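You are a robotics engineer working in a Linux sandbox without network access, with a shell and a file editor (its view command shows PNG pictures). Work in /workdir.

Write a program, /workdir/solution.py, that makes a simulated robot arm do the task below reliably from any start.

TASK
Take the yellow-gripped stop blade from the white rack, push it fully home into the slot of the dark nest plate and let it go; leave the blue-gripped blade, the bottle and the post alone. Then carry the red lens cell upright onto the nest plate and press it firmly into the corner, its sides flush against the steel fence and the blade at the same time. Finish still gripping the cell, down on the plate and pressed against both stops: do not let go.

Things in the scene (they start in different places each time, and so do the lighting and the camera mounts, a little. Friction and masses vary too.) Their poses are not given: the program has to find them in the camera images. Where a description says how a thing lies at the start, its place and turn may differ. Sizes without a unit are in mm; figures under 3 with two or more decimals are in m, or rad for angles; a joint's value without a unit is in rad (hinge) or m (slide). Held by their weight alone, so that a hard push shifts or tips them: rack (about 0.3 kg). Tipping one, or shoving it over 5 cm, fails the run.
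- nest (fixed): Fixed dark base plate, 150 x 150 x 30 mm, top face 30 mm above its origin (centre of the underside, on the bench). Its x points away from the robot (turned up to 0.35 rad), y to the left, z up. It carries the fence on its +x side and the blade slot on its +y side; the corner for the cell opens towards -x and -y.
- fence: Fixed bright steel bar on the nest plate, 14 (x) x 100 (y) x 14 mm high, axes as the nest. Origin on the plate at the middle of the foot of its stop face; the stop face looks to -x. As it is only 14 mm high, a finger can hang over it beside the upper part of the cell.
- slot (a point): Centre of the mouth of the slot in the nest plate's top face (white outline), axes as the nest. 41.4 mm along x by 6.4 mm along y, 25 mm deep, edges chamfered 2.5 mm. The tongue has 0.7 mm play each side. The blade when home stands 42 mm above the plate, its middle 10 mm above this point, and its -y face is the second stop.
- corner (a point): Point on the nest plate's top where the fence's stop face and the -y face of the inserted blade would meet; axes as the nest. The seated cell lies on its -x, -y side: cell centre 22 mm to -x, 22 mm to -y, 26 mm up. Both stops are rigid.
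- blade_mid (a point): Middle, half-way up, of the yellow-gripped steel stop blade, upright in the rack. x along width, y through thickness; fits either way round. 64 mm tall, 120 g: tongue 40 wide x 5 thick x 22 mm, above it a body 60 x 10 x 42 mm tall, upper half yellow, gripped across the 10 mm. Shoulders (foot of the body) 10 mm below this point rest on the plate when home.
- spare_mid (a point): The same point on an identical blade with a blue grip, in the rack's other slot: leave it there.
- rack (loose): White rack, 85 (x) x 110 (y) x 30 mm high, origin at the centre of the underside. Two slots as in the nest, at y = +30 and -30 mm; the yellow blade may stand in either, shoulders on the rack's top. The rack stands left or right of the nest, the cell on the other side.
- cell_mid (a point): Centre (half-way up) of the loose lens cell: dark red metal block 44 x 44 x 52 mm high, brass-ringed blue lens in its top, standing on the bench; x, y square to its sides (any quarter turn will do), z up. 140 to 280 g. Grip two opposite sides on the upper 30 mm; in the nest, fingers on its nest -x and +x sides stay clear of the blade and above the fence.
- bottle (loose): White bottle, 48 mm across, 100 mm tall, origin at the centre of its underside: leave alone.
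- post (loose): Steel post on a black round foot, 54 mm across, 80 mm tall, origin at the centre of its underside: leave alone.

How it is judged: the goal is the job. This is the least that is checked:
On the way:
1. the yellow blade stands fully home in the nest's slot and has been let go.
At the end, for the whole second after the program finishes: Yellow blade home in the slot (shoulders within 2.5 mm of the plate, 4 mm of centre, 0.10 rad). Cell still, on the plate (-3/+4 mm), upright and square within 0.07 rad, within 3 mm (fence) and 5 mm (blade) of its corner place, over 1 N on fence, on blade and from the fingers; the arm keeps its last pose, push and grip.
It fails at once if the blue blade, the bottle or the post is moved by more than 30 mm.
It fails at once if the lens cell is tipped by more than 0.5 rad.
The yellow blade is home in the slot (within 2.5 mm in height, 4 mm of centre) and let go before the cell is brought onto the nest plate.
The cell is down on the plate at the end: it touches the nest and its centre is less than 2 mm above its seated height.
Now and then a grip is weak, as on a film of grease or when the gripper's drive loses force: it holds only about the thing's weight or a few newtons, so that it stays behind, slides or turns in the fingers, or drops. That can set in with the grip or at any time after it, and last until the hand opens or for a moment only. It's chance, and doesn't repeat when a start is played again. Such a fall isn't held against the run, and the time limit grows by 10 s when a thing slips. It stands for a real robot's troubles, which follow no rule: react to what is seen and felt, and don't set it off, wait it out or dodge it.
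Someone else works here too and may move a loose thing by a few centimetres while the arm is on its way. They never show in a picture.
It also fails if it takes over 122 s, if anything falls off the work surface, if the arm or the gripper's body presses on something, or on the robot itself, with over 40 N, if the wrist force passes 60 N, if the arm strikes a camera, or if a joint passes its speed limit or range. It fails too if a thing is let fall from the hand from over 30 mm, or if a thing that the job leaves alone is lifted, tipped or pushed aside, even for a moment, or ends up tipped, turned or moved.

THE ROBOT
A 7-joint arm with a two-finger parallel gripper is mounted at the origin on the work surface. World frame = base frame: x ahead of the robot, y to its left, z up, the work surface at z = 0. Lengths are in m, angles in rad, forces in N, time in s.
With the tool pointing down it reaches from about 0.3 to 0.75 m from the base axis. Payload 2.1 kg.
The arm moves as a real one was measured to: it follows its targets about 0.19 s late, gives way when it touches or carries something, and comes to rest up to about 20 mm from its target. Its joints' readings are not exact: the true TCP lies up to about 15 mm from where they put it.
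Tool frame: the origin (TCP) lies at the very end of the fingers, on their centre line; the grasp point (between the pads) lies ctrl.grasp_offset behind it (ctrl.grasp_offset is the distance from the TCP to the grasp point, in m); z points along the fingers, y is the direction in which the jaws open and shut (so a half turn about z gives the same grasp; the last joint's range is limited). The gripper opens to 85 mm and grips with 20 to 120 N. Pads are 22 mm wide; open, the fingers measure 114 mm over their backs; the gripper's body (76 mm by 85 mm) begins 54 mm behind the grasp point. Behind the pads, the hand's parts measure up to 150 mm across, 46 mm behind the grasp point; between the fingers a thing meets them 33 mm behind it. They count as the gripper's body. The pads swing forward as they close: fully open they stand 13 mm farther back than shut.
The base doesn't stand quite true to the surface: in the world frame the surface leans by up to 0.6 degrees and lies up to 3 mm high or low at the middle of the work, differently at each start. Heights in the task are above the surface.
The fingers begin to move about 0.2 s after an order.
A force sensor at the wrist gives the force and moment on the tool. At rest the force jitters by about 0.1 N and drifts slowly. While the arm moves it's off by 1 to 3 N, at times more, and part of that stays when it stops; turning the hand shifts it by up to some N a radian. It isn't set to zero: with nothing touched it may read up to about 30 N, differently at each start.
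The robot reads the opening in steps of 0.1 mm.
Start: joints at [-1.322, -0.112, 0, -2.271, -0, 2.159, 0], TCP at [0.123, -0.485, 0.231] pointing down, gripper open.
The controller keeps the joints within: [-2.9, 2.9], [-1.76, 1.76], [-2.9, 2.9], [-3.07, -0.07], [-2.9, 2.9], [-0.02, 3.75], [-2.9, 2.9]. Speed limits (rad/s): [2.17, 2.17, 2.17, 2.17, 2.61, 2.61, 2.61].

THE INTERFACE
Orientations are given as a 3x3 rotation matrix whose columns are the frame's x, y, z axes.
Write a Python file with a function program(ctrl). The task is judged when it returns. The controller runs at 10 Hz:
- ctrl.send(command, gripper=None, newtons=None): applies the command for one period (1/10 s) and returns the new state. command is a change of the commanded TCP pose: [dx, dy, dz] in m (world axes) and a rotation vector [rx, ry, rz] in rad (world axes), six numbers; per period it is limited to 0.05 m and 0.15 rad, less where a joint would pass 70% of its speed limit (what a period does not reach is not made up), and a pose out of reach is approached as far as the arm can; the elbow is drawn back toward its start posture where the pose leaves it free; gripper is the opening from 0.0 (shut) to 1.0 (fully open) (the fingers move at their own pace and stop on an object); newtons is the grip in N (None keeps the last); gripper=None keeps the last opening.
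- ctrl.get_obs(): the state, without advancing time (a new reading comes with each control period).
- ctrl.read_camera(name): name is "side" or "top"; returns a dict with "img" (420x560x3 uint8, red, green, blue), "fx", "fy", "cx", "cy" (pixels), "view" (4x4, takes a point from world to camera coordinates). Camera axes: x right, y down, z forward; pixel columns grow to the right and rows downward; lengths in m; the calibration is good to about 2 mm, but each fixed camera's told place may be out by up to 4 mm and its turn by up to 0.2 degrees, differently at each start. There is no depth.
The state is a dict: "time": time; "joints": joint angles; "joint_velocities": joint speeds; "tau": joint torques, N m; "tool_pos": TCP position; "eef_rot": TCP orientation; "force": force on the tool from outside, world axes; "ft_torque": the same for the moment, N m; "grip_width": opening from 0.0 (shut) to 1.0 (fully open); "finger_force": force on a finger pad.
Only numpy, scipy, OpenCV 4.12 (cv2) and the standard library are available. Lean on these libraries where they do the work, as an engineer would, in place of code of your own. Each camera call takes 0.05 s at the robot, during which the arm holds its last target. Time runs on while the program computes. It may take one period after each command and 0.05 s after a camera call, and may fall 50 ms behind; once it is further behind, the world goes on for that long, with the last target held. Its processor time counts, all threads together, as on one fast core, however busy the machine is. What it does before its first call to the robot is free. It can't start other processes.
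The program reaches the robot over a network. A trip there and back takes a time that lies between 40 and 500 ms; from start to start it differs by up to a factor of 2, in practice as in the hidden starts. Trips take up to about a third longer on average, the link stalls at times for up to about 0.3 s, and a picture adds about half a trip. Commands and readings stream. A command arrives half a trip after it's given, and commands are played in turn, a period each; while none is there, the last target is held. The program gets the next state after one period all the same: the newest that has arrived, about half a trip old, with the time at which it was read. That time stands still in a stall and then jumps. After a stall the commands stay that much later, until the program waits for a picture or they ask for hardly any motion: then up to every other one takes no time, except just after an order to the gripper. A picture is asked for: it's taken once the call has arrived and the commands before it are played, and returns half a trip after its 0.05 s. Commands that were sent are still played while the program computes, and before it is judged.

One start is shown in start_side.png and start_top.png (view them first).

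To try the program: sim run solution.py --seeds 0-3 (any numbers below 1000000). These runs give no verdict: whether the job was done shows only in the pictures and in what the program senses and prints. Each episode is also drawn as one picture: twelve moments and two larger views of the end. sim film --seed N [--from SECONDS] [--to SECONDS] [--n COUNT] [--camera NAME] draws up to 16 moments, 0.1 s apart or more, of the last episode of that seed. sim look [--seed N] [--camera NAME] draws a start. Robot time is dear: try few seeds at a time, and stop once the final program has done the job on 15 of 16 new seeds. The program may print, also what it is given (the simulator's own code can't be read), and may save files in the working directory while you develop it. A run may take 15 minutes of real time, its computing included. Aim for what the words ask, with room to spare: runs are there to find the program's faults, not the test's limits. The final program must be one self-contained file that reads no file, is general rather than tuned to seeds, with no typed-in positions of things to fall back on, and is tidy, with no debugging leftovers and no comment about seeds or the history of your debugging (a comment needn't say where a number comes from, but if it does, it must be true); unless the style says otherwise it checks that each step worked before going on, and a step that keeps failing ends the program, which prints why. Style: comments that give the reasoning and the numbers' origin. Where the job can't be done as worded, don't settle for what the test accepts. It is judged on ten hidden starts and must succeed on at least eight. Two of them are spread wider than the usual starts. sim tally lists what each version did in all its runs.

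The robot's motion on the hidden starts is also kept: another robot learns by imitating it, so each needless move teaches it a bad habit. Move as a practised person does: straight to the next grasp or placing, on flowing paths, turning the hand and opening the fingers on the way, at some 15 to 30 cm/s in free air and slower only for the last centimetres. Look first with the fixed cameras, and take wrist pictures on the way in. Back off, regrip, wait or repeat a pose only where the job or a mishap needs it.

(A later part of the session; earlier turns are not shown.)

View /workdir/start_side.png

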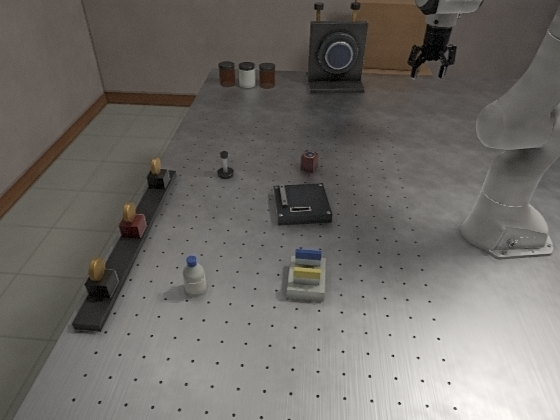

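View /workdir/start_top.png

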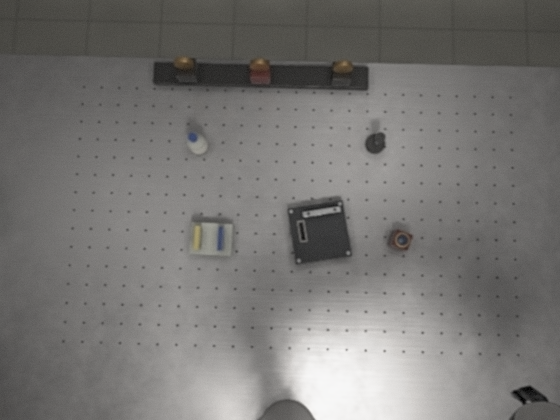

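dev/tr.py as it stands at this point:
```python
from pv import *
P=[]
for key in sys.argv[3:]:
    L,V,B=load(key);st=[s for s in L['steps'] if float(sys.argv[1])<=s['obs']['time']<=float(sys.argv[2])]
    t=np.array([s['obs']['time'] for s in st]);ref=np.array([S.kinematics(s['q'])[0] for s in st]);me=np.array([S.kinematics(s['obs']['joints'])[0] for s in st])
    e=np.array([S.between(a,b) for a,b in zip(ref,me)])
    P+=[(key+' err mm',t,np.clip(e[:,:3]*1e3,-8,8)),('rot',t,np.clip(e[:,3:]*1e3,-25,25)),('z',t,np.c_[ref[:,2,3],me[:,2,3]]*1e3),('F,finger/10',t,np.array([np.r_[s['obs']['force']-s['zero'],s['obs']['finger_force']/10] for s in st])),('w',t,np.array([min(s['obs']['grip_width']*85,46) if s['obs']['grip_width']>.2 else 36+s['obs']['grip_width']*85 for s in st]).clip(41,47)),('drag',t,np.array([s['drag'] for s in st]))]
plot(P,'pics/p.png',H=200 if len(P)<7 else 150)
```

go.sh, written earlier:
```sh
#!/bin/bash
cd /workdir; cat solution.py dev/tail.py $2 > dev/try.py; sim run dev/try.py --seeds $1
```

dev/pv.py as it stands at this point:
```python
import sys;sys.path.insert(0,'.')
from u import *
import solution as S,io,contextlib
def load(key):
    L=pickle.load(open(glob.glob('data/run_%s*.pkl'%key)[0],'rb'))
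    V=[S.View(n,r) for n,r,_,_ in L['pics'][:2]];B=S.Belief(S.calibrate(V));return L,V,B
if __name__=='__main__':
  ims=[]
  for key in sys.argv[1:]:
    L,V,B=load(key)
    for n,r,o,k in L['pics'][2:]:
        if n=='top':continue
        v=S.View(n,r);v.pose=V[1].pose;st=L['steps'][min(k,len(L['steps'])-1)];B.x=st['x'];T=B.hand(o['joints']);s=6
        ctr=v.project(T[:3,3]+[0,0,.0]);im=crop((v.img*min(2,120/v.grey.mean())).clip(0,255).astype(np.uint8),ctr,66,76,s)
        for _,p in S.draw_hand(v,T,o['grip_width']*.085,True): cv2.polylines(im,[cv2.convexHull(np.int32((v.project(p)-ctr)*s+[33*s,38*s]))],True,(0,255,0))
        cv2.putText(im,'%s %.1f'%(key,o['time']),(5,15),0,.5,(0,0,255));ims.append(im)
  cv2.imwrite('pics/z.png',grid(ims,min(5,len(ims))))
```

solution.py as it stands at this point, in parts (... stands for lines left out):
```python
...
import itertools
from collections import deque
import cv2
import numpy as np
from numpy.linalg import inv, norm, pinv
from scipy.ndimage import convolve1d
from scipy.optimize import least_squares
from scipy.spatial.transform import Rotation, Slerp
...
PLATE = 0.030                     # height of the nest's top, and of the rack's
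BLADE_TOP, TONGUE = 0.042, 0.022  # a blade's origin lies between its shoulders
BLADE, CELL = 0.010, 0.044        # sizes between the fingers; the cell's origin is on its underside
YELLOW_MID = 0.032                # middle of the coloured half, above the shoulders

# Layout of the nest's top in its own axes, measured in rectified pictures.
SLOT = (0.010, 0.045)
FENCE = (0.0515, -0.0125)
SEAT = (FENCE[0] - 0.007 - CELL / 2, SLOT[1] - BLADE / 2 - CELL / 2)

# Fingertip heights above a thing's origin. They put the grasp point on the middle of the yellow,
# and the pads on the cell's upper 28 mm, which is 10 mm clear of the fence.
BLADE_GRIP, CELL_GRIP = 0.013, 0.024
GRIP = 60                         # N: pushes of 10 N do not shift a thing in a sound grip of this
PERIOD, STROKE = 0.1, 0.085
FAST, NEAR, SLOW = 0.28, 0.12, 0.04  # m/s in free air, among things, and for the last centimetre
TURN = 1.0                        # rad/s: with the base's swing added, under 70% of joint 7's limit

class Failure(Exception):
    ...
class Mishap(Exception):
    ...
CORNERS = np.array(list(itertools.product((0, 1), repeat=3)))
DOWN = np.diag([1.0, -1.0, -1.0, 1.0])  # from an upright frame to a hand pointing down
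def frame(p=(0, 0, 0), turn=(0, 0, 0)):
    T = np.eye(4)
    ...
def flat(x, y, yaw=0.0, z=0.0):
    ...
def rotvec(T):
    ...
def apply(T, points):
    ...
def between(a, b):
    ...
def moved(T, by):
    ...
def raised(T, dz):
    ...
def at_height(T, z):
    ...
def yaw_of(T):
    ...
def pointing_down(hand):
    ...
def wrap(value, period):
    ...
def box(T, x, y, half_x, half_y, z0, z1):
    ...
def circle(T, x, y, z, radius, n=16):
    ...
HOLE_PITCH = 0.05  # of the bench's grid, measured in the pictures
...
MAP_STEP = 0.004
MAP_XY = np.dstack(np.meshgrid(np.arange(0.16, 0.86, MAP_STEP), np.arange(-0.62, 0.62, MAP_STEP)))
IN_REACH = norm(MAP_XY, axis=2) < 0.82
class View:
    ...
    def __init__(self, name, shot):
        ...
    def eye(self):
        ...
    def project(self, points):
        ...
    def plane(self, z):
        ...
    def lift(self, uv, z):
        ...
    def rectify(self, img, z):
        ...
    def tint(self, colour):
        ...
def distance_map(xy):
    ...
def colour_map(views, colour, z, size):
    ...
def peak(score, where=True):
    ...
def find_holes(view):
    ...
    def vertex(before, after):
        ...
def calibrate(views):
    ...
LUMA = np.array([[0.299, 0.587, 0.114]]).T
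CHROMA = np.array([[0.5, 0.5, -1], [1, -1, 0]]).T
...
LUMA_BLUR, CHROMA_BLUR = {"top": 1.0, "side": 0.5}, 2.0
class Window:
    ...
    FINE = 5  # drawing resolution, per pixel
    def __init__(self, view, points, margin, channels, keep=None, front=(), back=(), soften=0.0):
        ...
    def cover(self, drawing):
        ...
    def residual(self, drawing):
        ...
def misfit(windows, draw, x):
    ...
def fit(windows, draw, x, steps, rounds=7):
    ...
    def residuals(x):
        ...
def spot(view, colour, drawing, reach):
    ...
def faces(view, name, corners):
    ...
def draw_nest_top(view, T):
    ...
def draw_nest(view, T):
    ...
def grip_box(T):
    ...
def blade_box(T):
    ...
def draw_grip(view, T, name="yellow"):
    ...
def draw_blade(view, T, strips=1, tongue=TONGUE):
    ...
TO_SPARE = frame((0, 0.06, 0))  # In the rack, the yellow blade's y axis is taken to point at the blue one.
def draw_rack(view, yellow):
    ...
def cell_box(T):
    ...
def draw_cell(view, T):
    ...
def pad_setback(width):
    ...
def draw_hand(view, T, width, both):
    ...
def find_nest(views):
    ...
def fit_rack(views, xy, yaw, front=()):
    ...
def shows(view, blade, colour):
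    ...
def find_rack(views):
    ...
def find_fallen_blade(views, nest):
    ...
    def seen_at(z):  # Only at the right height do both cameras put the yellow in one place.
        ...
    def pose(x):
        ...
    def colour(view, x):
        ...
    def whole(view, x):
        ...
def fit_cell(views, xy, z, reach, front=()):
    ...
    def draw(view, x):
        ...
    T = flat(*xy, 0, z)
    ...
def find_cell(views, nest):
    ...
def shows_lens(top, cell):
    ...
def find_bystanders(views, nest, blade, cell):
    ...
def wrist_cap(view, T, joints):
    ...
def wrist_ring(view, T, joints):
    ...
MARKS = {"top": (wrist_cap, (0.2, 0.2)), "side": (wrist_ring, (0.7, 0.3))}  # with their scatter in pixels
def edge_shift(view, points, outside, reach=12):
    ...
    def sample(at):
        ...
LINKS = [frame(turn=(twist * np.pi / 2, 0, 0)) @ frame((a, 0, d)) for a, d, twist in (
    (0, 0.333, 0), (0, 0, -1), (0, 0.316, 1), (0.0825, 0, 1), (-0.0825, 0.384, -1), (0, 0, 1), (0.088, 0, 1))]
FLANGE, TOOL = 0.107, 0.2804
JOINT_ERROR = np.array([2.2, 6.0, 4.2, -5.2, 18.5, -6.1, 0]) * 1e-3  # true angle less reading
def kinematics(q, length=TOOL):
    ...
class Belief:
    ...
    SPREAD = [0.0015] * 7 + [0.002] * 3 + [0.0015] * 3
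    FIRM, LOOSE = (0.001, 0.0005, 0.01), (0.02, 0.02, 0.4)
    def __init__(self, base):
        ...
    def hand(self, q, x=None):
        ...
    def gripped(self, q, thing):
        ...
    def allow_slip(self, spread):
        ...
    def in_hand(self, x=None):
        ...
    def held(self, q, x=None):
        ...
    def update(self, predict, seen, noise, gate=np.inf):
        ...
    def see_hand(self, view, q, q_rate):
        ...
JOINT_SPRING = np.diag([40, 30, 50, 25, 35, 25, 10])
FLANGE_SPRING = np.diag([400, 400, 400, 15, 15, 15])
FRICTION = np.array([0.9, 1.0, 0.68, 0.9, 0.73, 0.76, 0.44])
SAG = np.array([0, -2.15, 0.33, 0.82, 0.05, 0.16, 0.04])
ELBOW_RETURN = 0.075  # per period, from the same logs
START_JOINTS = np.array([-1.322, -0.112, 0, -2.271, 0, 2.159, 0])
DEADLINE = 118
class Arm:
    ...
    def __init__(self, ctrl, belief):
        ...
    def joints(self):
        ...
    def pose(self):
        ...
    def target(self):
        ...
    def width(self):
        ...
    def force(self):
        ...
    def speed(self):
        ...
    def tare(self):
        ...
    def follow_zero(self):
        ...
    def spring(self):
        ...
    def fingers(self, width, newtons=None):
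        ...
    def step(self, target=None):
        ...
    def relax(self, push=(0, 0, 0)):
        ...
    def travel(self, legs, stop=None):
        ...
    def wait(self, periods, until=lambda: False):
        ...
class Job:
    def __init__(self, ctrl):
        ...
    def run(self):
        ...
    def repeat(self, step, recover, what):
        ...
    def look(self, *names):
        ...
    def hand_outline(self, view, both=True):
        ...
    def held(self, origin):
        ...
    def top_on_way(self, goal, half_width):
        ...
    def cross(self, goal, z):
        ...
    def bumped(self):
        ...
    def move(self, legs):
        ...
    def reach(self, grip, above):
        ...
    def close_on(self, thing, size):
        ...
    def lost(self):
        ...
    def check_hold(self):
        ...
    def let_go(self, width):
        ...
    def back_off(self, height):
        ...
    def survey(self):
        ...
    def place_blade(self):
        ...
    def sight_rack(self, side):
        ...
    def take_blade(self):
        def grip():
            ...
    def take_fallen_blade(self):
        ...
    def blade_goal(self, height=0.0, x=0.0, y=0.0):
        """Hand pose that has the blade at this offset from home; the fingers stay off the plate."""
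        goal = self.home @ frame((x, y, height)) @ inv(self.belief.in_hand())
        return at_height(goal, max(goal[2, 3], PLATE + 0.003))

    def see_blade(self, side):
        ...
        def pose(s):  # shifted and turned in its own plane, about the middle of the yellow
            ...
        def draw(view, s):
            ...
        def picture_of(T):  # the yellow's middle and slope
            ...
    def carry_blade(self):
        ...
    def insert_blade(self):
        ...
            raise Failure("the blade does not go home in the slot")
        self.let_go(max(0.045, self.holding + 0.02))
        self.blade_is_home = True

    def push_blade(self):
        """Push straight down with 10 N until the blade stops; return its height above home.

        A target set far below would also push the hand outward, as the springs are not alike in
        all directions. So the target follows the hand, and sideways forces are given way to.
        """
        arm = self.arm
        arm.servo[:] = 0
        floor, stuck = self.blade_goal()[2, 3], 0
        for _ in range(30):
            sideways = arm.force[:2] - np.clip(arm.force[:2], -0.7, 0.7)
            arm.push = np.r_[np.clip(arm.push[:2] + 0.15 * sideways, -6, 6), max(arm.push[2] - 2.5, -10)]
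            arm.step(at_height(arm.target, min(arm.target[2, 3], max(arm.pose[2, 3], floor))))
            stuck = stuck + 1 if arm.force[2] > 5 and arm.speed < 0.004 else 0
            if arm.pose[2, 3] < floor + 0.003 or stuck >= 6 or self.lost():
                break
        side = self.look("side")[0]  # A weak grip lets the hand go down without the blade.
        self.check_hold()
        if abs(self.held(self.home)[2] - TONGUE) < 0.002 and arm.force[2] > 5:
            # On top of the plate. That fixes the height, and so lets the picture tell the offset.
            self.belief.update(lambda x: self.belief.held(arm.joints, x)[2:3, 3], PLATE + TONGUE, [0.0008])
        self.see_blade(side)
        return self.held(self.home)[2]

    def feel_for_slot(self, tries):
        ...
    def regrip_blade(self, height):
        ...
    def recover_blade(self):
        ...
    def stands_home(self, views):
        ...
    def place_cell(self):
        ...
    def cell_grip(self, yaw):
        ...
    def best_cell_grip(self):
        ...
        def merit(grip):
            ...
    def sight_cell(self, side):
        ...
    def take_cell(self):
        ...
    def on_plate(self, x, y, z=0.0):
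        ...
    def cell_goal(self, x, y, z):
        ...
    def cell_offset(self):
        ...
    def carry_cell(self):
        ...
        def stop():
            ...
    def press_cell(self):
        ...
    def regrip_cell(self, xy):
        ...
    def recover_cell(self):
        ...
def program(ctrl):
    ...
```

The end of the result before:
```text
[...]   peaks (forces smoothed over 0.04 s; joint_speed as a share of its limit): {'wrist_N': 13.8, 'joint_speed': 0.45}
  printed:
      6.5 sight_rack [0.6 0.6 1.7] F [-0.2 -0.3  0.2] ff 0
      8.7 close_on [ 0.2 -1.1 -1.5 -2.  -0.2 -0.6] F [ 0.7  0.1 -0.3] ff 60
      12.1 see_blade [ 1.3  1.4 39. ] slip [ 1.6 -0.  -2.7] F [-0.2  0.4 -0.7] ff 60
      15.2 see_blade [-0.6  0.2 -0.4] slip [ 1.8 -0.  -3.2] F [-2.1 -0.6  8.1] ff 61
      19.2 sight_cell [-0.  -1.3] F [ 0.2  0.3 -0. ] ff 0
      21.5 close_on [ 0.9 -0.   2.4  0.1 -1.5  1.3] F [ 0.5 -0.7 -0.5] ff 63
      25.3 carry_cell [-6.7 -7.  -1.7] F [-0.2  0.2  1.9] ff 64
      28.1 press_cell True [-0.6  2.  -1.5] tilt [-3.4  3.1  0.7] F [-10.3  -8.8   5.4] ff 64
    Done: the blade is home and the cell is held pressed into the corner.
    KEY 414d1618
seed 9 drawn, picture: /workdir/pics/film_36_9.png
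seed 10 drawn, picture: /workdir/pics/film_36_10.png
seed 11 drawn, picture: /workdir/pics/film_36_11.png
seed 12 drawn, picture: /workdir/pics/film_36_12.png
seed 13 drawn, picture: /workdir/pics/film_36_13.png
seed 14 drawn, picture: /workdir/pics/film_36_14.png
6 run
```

```bash
cd /workdir; cat > dev/ins.py <<'E'
from pv import *
np.set_printoptions(precision=1,suppress=True,linewidth=200)
P=[]
for key in sys.argv[1:]:
    L,V,B=load(key);nest=S.find_nest(V);home=nest@S.flat(*S.SLOT);T=[];D=[];x0=None
    for s in L['steps']:
        if s['grasp'] is None or not .006<s['obs']['grip_width']*.085<.012:continue
        B.grasp=s['grasp'];B.x=s['x'] if x0 is None else x0
        H=S.inv(home)@B.held(s['obs']['joints'])
        if H[2,3]<.03 and np.linalg.norm(H[:2,3])<.02:
            x0=B.x;T.append(s['obs']['time']);D.append(np.r_[H[:3,3]*1e3,nest[:3,:3].T@(s['obs']['force']-s['zero']),S.rotvec(H)*1e3])
    T=np.array(T);D=np.array(D);P+=[(key+' x y (z-17)/5 | fx fy fz/5',T-T[0],np.c_[D[:,:2],(D[:,2]-17)/5,D[:,3:5],D[:,5]/5].clip(-3.5,3.5))];print(key,D[3,6:],D[-1,6:])
plot(P,'pics/p.png',W=1300,H=260)
E
python3 dev/ins.py a223 1ee4 751e 7be7 414d 11b8
```

View /workdir/pics/p.png

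```text
a223 [-0.4  0.5  0.8] [ 6.3 -2.3 -0. ]
1ee4 [-0.5  0.2 -1.2] [ 0.  -0.7 -4.3]
751e [-0.5  0.4  0.8] [1.  7.9 0. ]
7be7 [-0.5  0.5  0.1] [ 8.3 -3.   0.3]
414d [ 2.6  0.2 -0.7] [ 2.7  8.8 -1.4]
11b8 [-1.7  0.1 -2.1] [ 3.2  2.6 -2. ]
```

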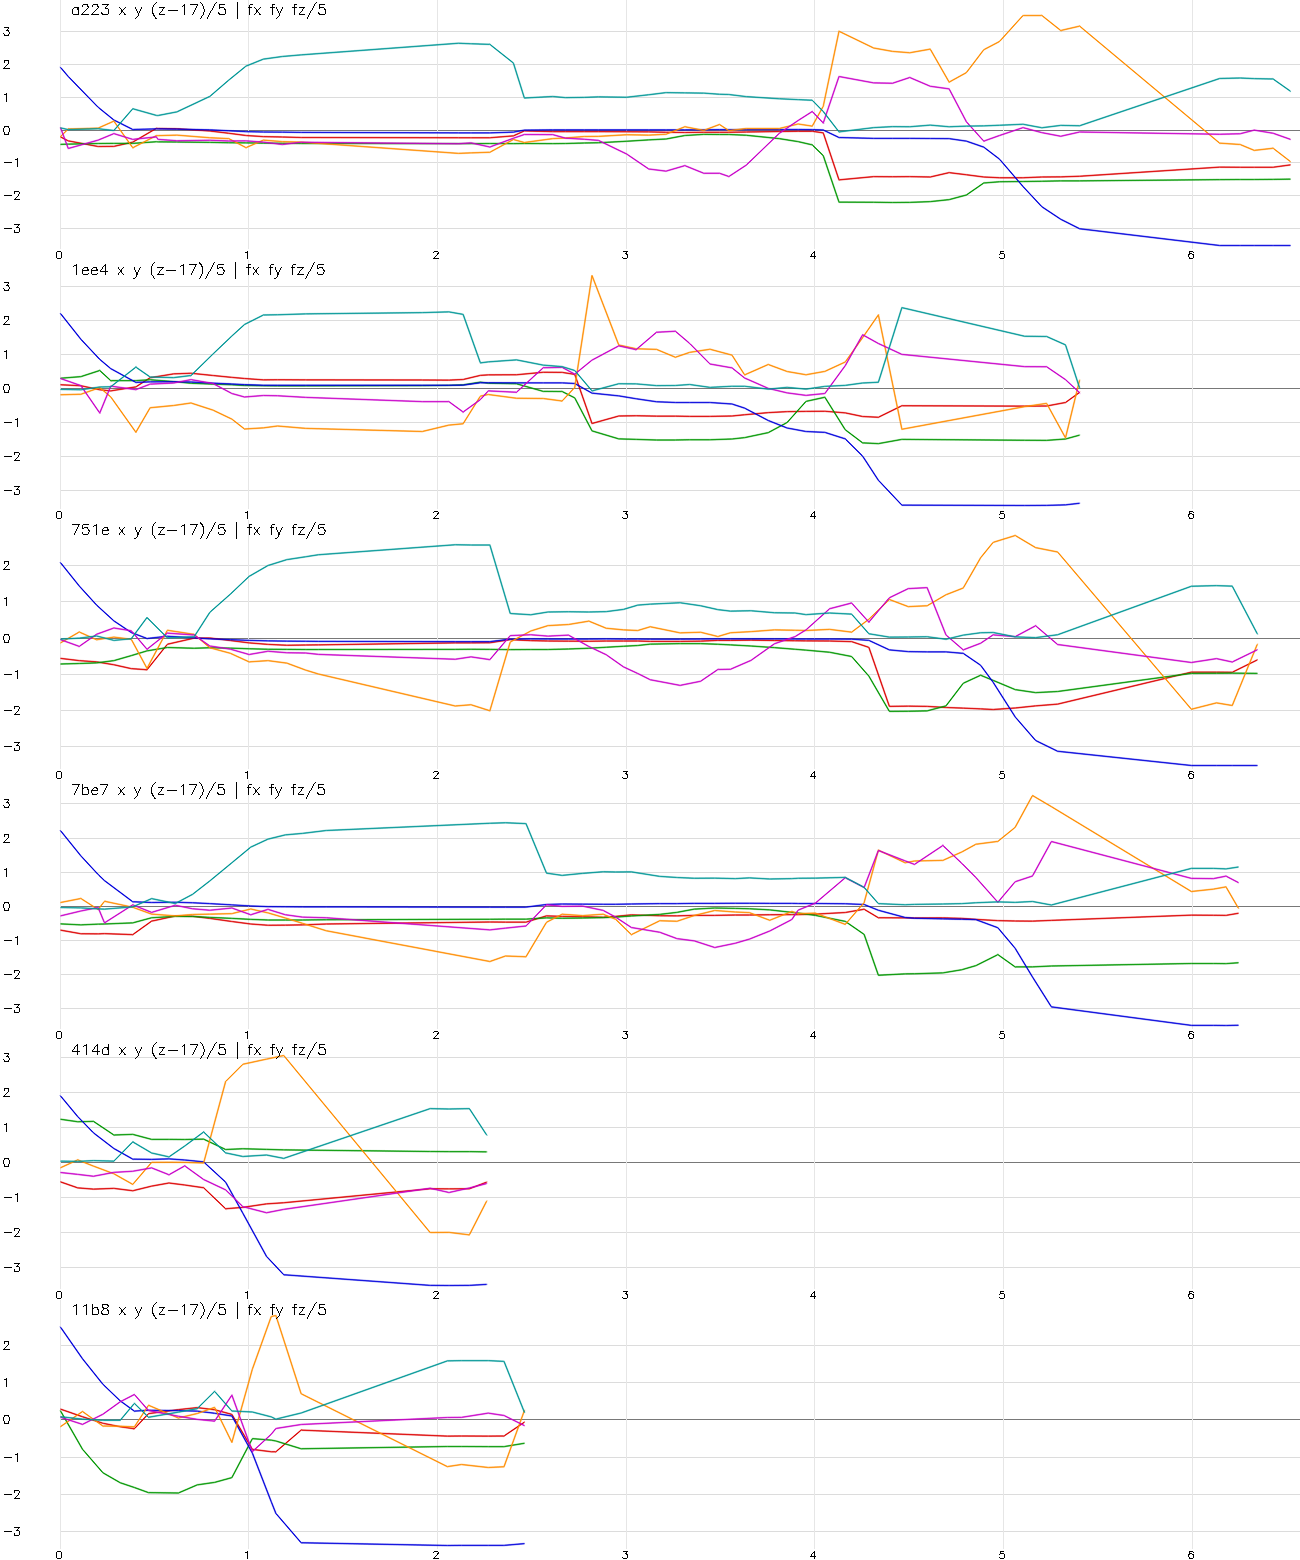

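```bash
cd /workdir; python3 - <<'E'
s=open('solution.py').read()
def rep(a,b):
    global s
    assert a in s,a
    s=s.replace(a,b)
def span(a,b,new):
    global s
    i=s.index(a);j=s.index(b,i);s=s[:i]+new+s[j:]
span("        A target set far below","        side = self.look(",'''        A target set far below would also push the hand outward, as the springs are not alike in
        all directions; so the target follows the hand. The chamfer has too much friction to
        guide by itself: a tongue that catches on it is rocked with 4 N, and slides the easy way.
        """
        arm = self.arm
        arm.servo[:] = 0
        floor, down, caught = self.blade_goal()[2, 3], -arm.push[2], 0
        for _ in range(40):
            caught = caught + 1 if arm.force[2] > 2.5 and arm.speed < 0.006 else 0
            down, phase = min(down + 2.5, 7 if caught else 10), caught * np.pi / 4
            sideways = 4 * np.array([np.cos(phase), np.sin(phase)]) if caught > 1 else (0, 0)
            arm.push = self.nest[:3, :3] @ (*sideways, -down)
            arm.step(at_height(arm.target, min(arm.target[2, 3], max(arm.pose[2, 3], floor))))
            if arm.pose[2, 3] < floor + 0.003 or caught > 16 or self.lost():
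                break
''')
rep("goal = self.home @ frame((x, y, height))","goal = self.home @ frame((x, y + AIM, height))")
rep('''
# Fingertip heights''','''AIM = -0.001  # along y: in practice runs the held blade felt the slot's middle this far from SLOT

# Fingertip heights''')
open('solution.py','w').write(s)
E
cat > dev/drop.py <<'E'
def _drop(cmd,g=None,n=None):
    j=_L.get('job')
    if j is None or not j.holding and 'dk' not in _L: return cmd,g,n
    if 'dk' not in _L and (j.holding==CELL)==(_WHAT=='cell'):
        P=j.arm.pose[:3,3];P0=j.belief.grasp[1][:3,3];d=norm(P[:2]-P0[:2]);goal=j.home[:2,3]
        if d>_FRAC*norm(goal-P0[:2]): _L['dk']=0;print('  DROP at',P*1e3)
    if 'dk' in _L and _L['dk']<4:
        _L['dk']+=1
        if _L['dk']==1: return cmd,(j.holding+.006)/STROKE,n
        if _L['dk']==4: return cmd,0.,n
        return cmd,None,None
    return cmd,g,n
_HOOK.append(_drop)
_ff=find_fallen_blade
def find_fallen_blade(*a):
    r=_ff(*a);print('  fallen',None if r is None else (r[:3,3]*1e3,r[:3,2]*100));return r
E
(echo "_WHAT='blade';_FRAC=0.02"; cat dev/drop.py) > dev/d1.py; dev/go.sh 5 dev/d1.py | cut -c1-200;  dev/go.sh 3 dev/d1.py | cut -c1-200
```

```text
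seed 5: ran (67.57 s, 3.16 s of it while the program computed)
  peaks (forces smoothed over 0.04 s; joint_speed as a share of its limit): {'wrist_N': 13.98, 'joint_speed': 0.68}
  printed:
      5.8 sight_rack [-0.5  0.2  3.3] F [ 0.3 -1.1 -0.3] ff 0
      8.0 close_on [ 0.8 -0.7 -0.3 -2.5  3.5 -0.8] F [-0.3 -0.2  0.1] ff 60
      DROP at [447.2 163.5  97.1]
      9.6 WEAK True 0.0
    10.1 s, placing the blade: it slid out of the fingers
      11.7 sight_rack None F [-0.1  0.5 -0.1] ff 0
      14.7 survey [-2.5  1.5  1.4  2.9 -1.  -1.6] F [0. 0. 0.] ff 0
      fallen (array([529. ,  19.7,  35. ]), array([ 33.5, -94.2,   0. ]))
    21.3 s, placing the blade: the fingers did not get a firm hold
      26.2 survey [-2.4  1.3  1.2 10.7 -2.  -7.9] F [0. 0. 0.] ff 0
      fallen (array([530.7,  21.1,  35. ]), array([ 34.4, -93.9,   0. ]))
      32.9 close_on [ 0.2 -0.5  1.6 -2.2 -2.3  8.6] F [ 0.6 -0.4 -1.1] ff 64
      33.0 WEAK False 63.6
      38.5 see_blade [ 1.3 -2.  38.5] slip [ 0.4  0.9 -3.5] F [-0.1  0.1 -0.4] ff 64
      44.5 see_blade [-2.4  2.1 19.7] slip [ 0.6  1.  -4. ] F [-0.8 -0.9 10.7] ff 65
      46.9 feel_for_slot [ 0.1  1.  -0.2 -0.9 -0.7  0.8] F [0.6 0.9 0.2] ff 64
      48.1 see_blade [-1.5  0.6  2.1] slip [ 0.6  1.  -4.1] F [-0.7  1.  11. ] ff 65
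      50.1 close_on [ 1.6  1.7  0.7  2.6 -0.7  0.3] F [-3.2 -0.8 11.1] ff 59
    50.6 s, placing the blade: it slid out of the fingers
      55.7 survey [-1.4  0.1  0.8  9.  -6.3 -4.8] F [0. 0. 0.] ff 0
      58.0 sight_cell [0.2 0.8] F [-0.5 -0.1 -0. ] ff 0
      60.2 close_on [ 1.5 -1.4  1.6 -4.  -0.5 -2.9] F [ 0.5 -0.  -0.3] ff 64
      62.9 carry_cell [-6.9 -5.1 -1.2] F [-0.9 -0.7  3.1] ff 64
      65.7 press_cell True [ 0.1  1.6 -1. ] tilt [-0.8  2.6  1.5] F [-9.6 -9.7  5.5] ff 64
    Done: the blade is home and the cell is held pressed into the corner.
    KEY 3e14e632
seed 5 drawn, picture: /workdir/pics/film_37_5.png
1 run
seed 3: ran (62.18 s, 3.72 s of it while the program computed)
  peaks (forces smoothed over 0.04 s; joint_speed as a share of its limit): {'wrist_N': 10.68, 'joint_speed': 0.74}; upsets: ['cell was moved 25 mm at 10.1 s']
  printed:
      5.0 sight_rack [ 0.1  0.5 -6.6] F [-0.8 -0.1 -0.1] ff 0
      7.3 close_on [ 1.5  0.2 -0.1  1.1 -0.   0.6] F [ 0.2 -0.3 -1.1] ff 60
      DROP at [ 483.7 -255.7  106.1]
      9.3 WEAK True 0.0
    9.9 s, placing the blade: it slid out of the fingers
      11.9 sight_rack None F [-0.2 -0.1 -0.4] ff 0
      15.3 survey [-3.4  0.9  1.5  4.7  0.5 -0.1] F [0. 0. 0.] ff 0
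      fallen (array([454.8, -89.7,   5. ]), array([-89.7, -44.2,   0. ]))
    20.9 s, placing the blade: a finger came down on something
      25.9 survey [ 0.7  2.9  1.7 -4.4  6.3  1.2] F [0. 0. 0.] ff 0
      fallen (array([454.9, -89.7,   5. ]), array([-89.7, -44.2,   0. ]))
    33.7 s, placing the blade: the fingers did not get a firm hold
      39.2 survey [-1.9  1.9  0.6 -7.5 48.5  2.8] F [0. 0. 0.] ff 0
      fallen (array([476.8, -92. ,   5. ]), array([-50.2, -86.5,   0. ]))
    46.5 s, placing the blade: the fingers did not get a firm hold
      52.3 survey [-4.9 -3.3 -1.6  6.1 40.  14.4] F [0. 0. 0.] ff 0
      fallen (array([506.2, -96.9,   5. ]), array([-37.6, -92.7,   0. ]))
    60.1 s, placing the blade: the fingers did not get a firm hold
    Stopped: placing the blade keeps failing: the fingers did not get a firm hold
    KEY 0c1d3898
seed 3 drawn, picture: /workdir/pics/film_38_3.png
1 run
```

View /workdir/pics/film_37_5.png

View /workdir/pics/film_38_3.png

```bash
cd /workdir; sed -i "s#glob.glob('data/run_%s\*.pkl'%key)#glob.glob(('data/inj_%s*.pkl'%key[1:]) if key[0]=='i' else 'data/run_%s*.pkl'%key)#" dev/pv.py; python3 dev/tr.py 15 34 i3e14 i0c1d; sim film --seed 3 --from 19.5 --to 21.5 --n 4; ls -t pics | head -3
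```

View /workdir/pics/p.png

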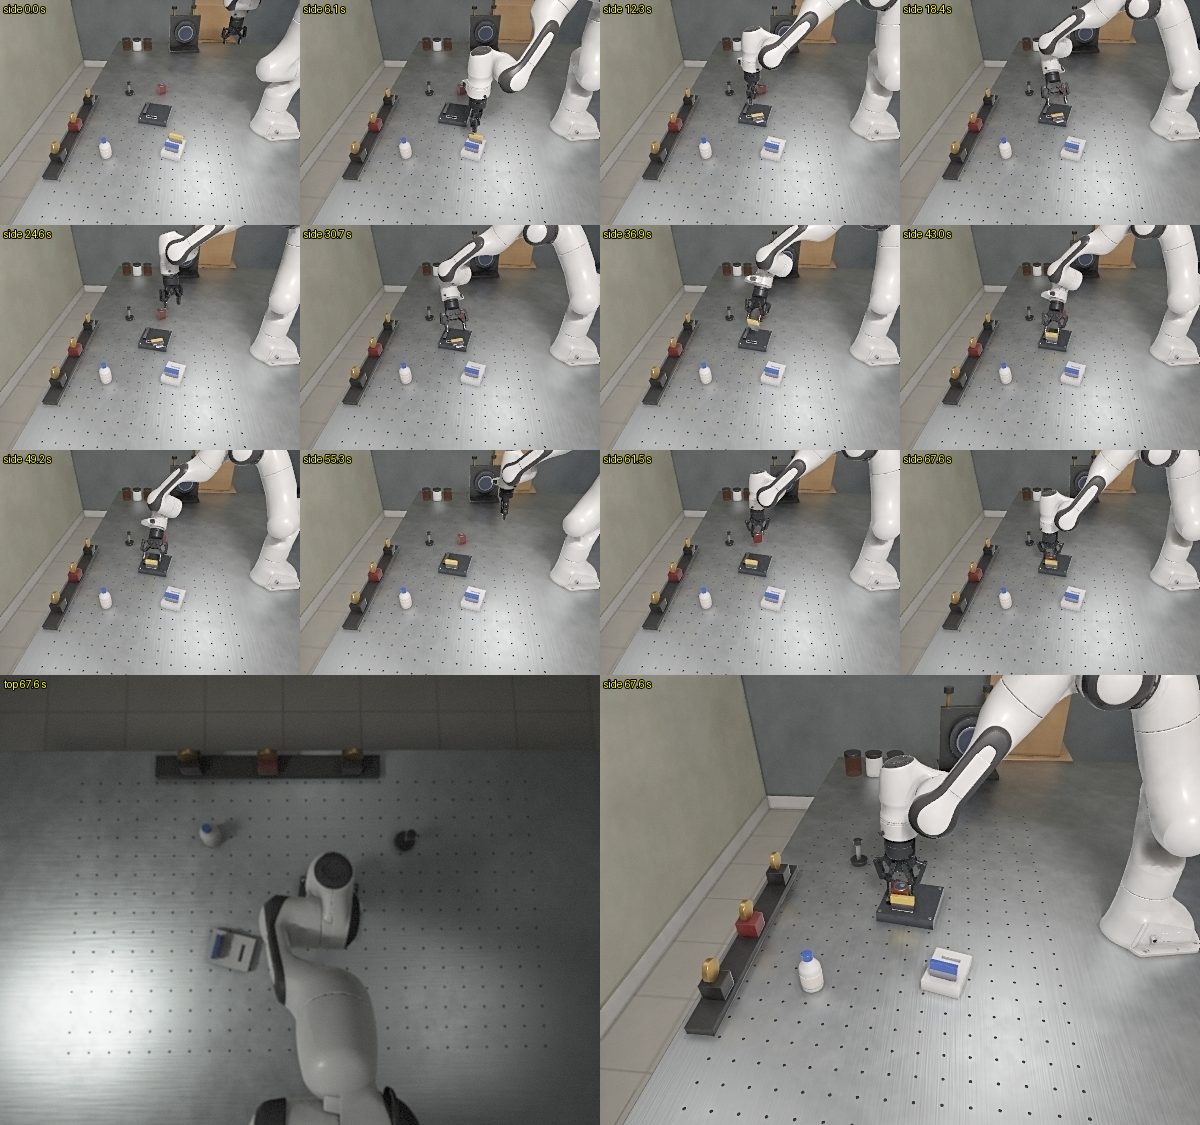

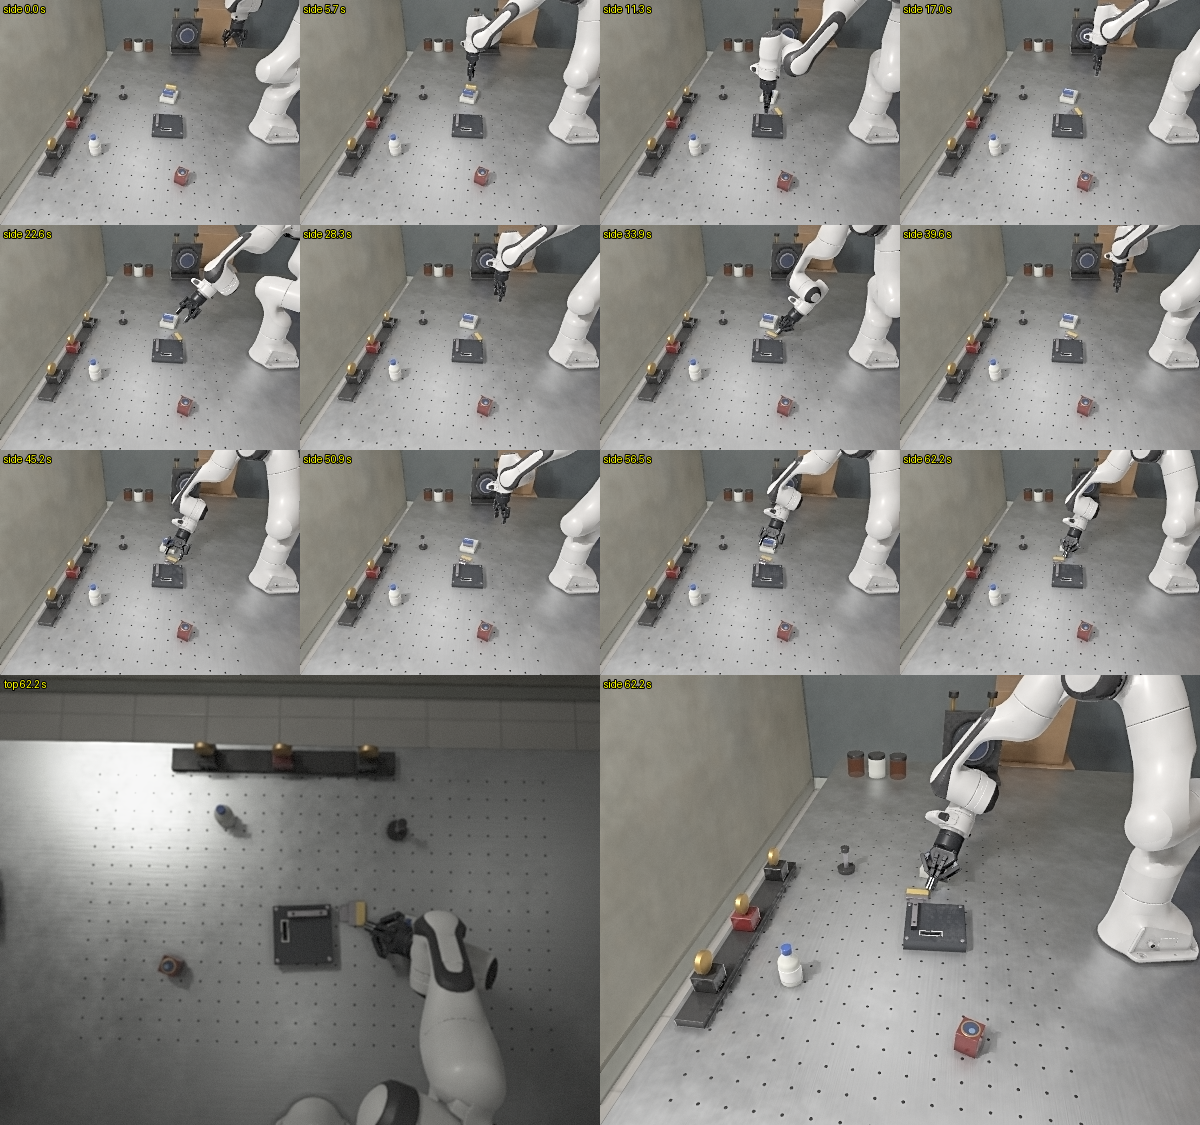

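```text
picture: /workdir/pics/part_0_3.png
part_0_3.png
p.png
film_38_3.png
```

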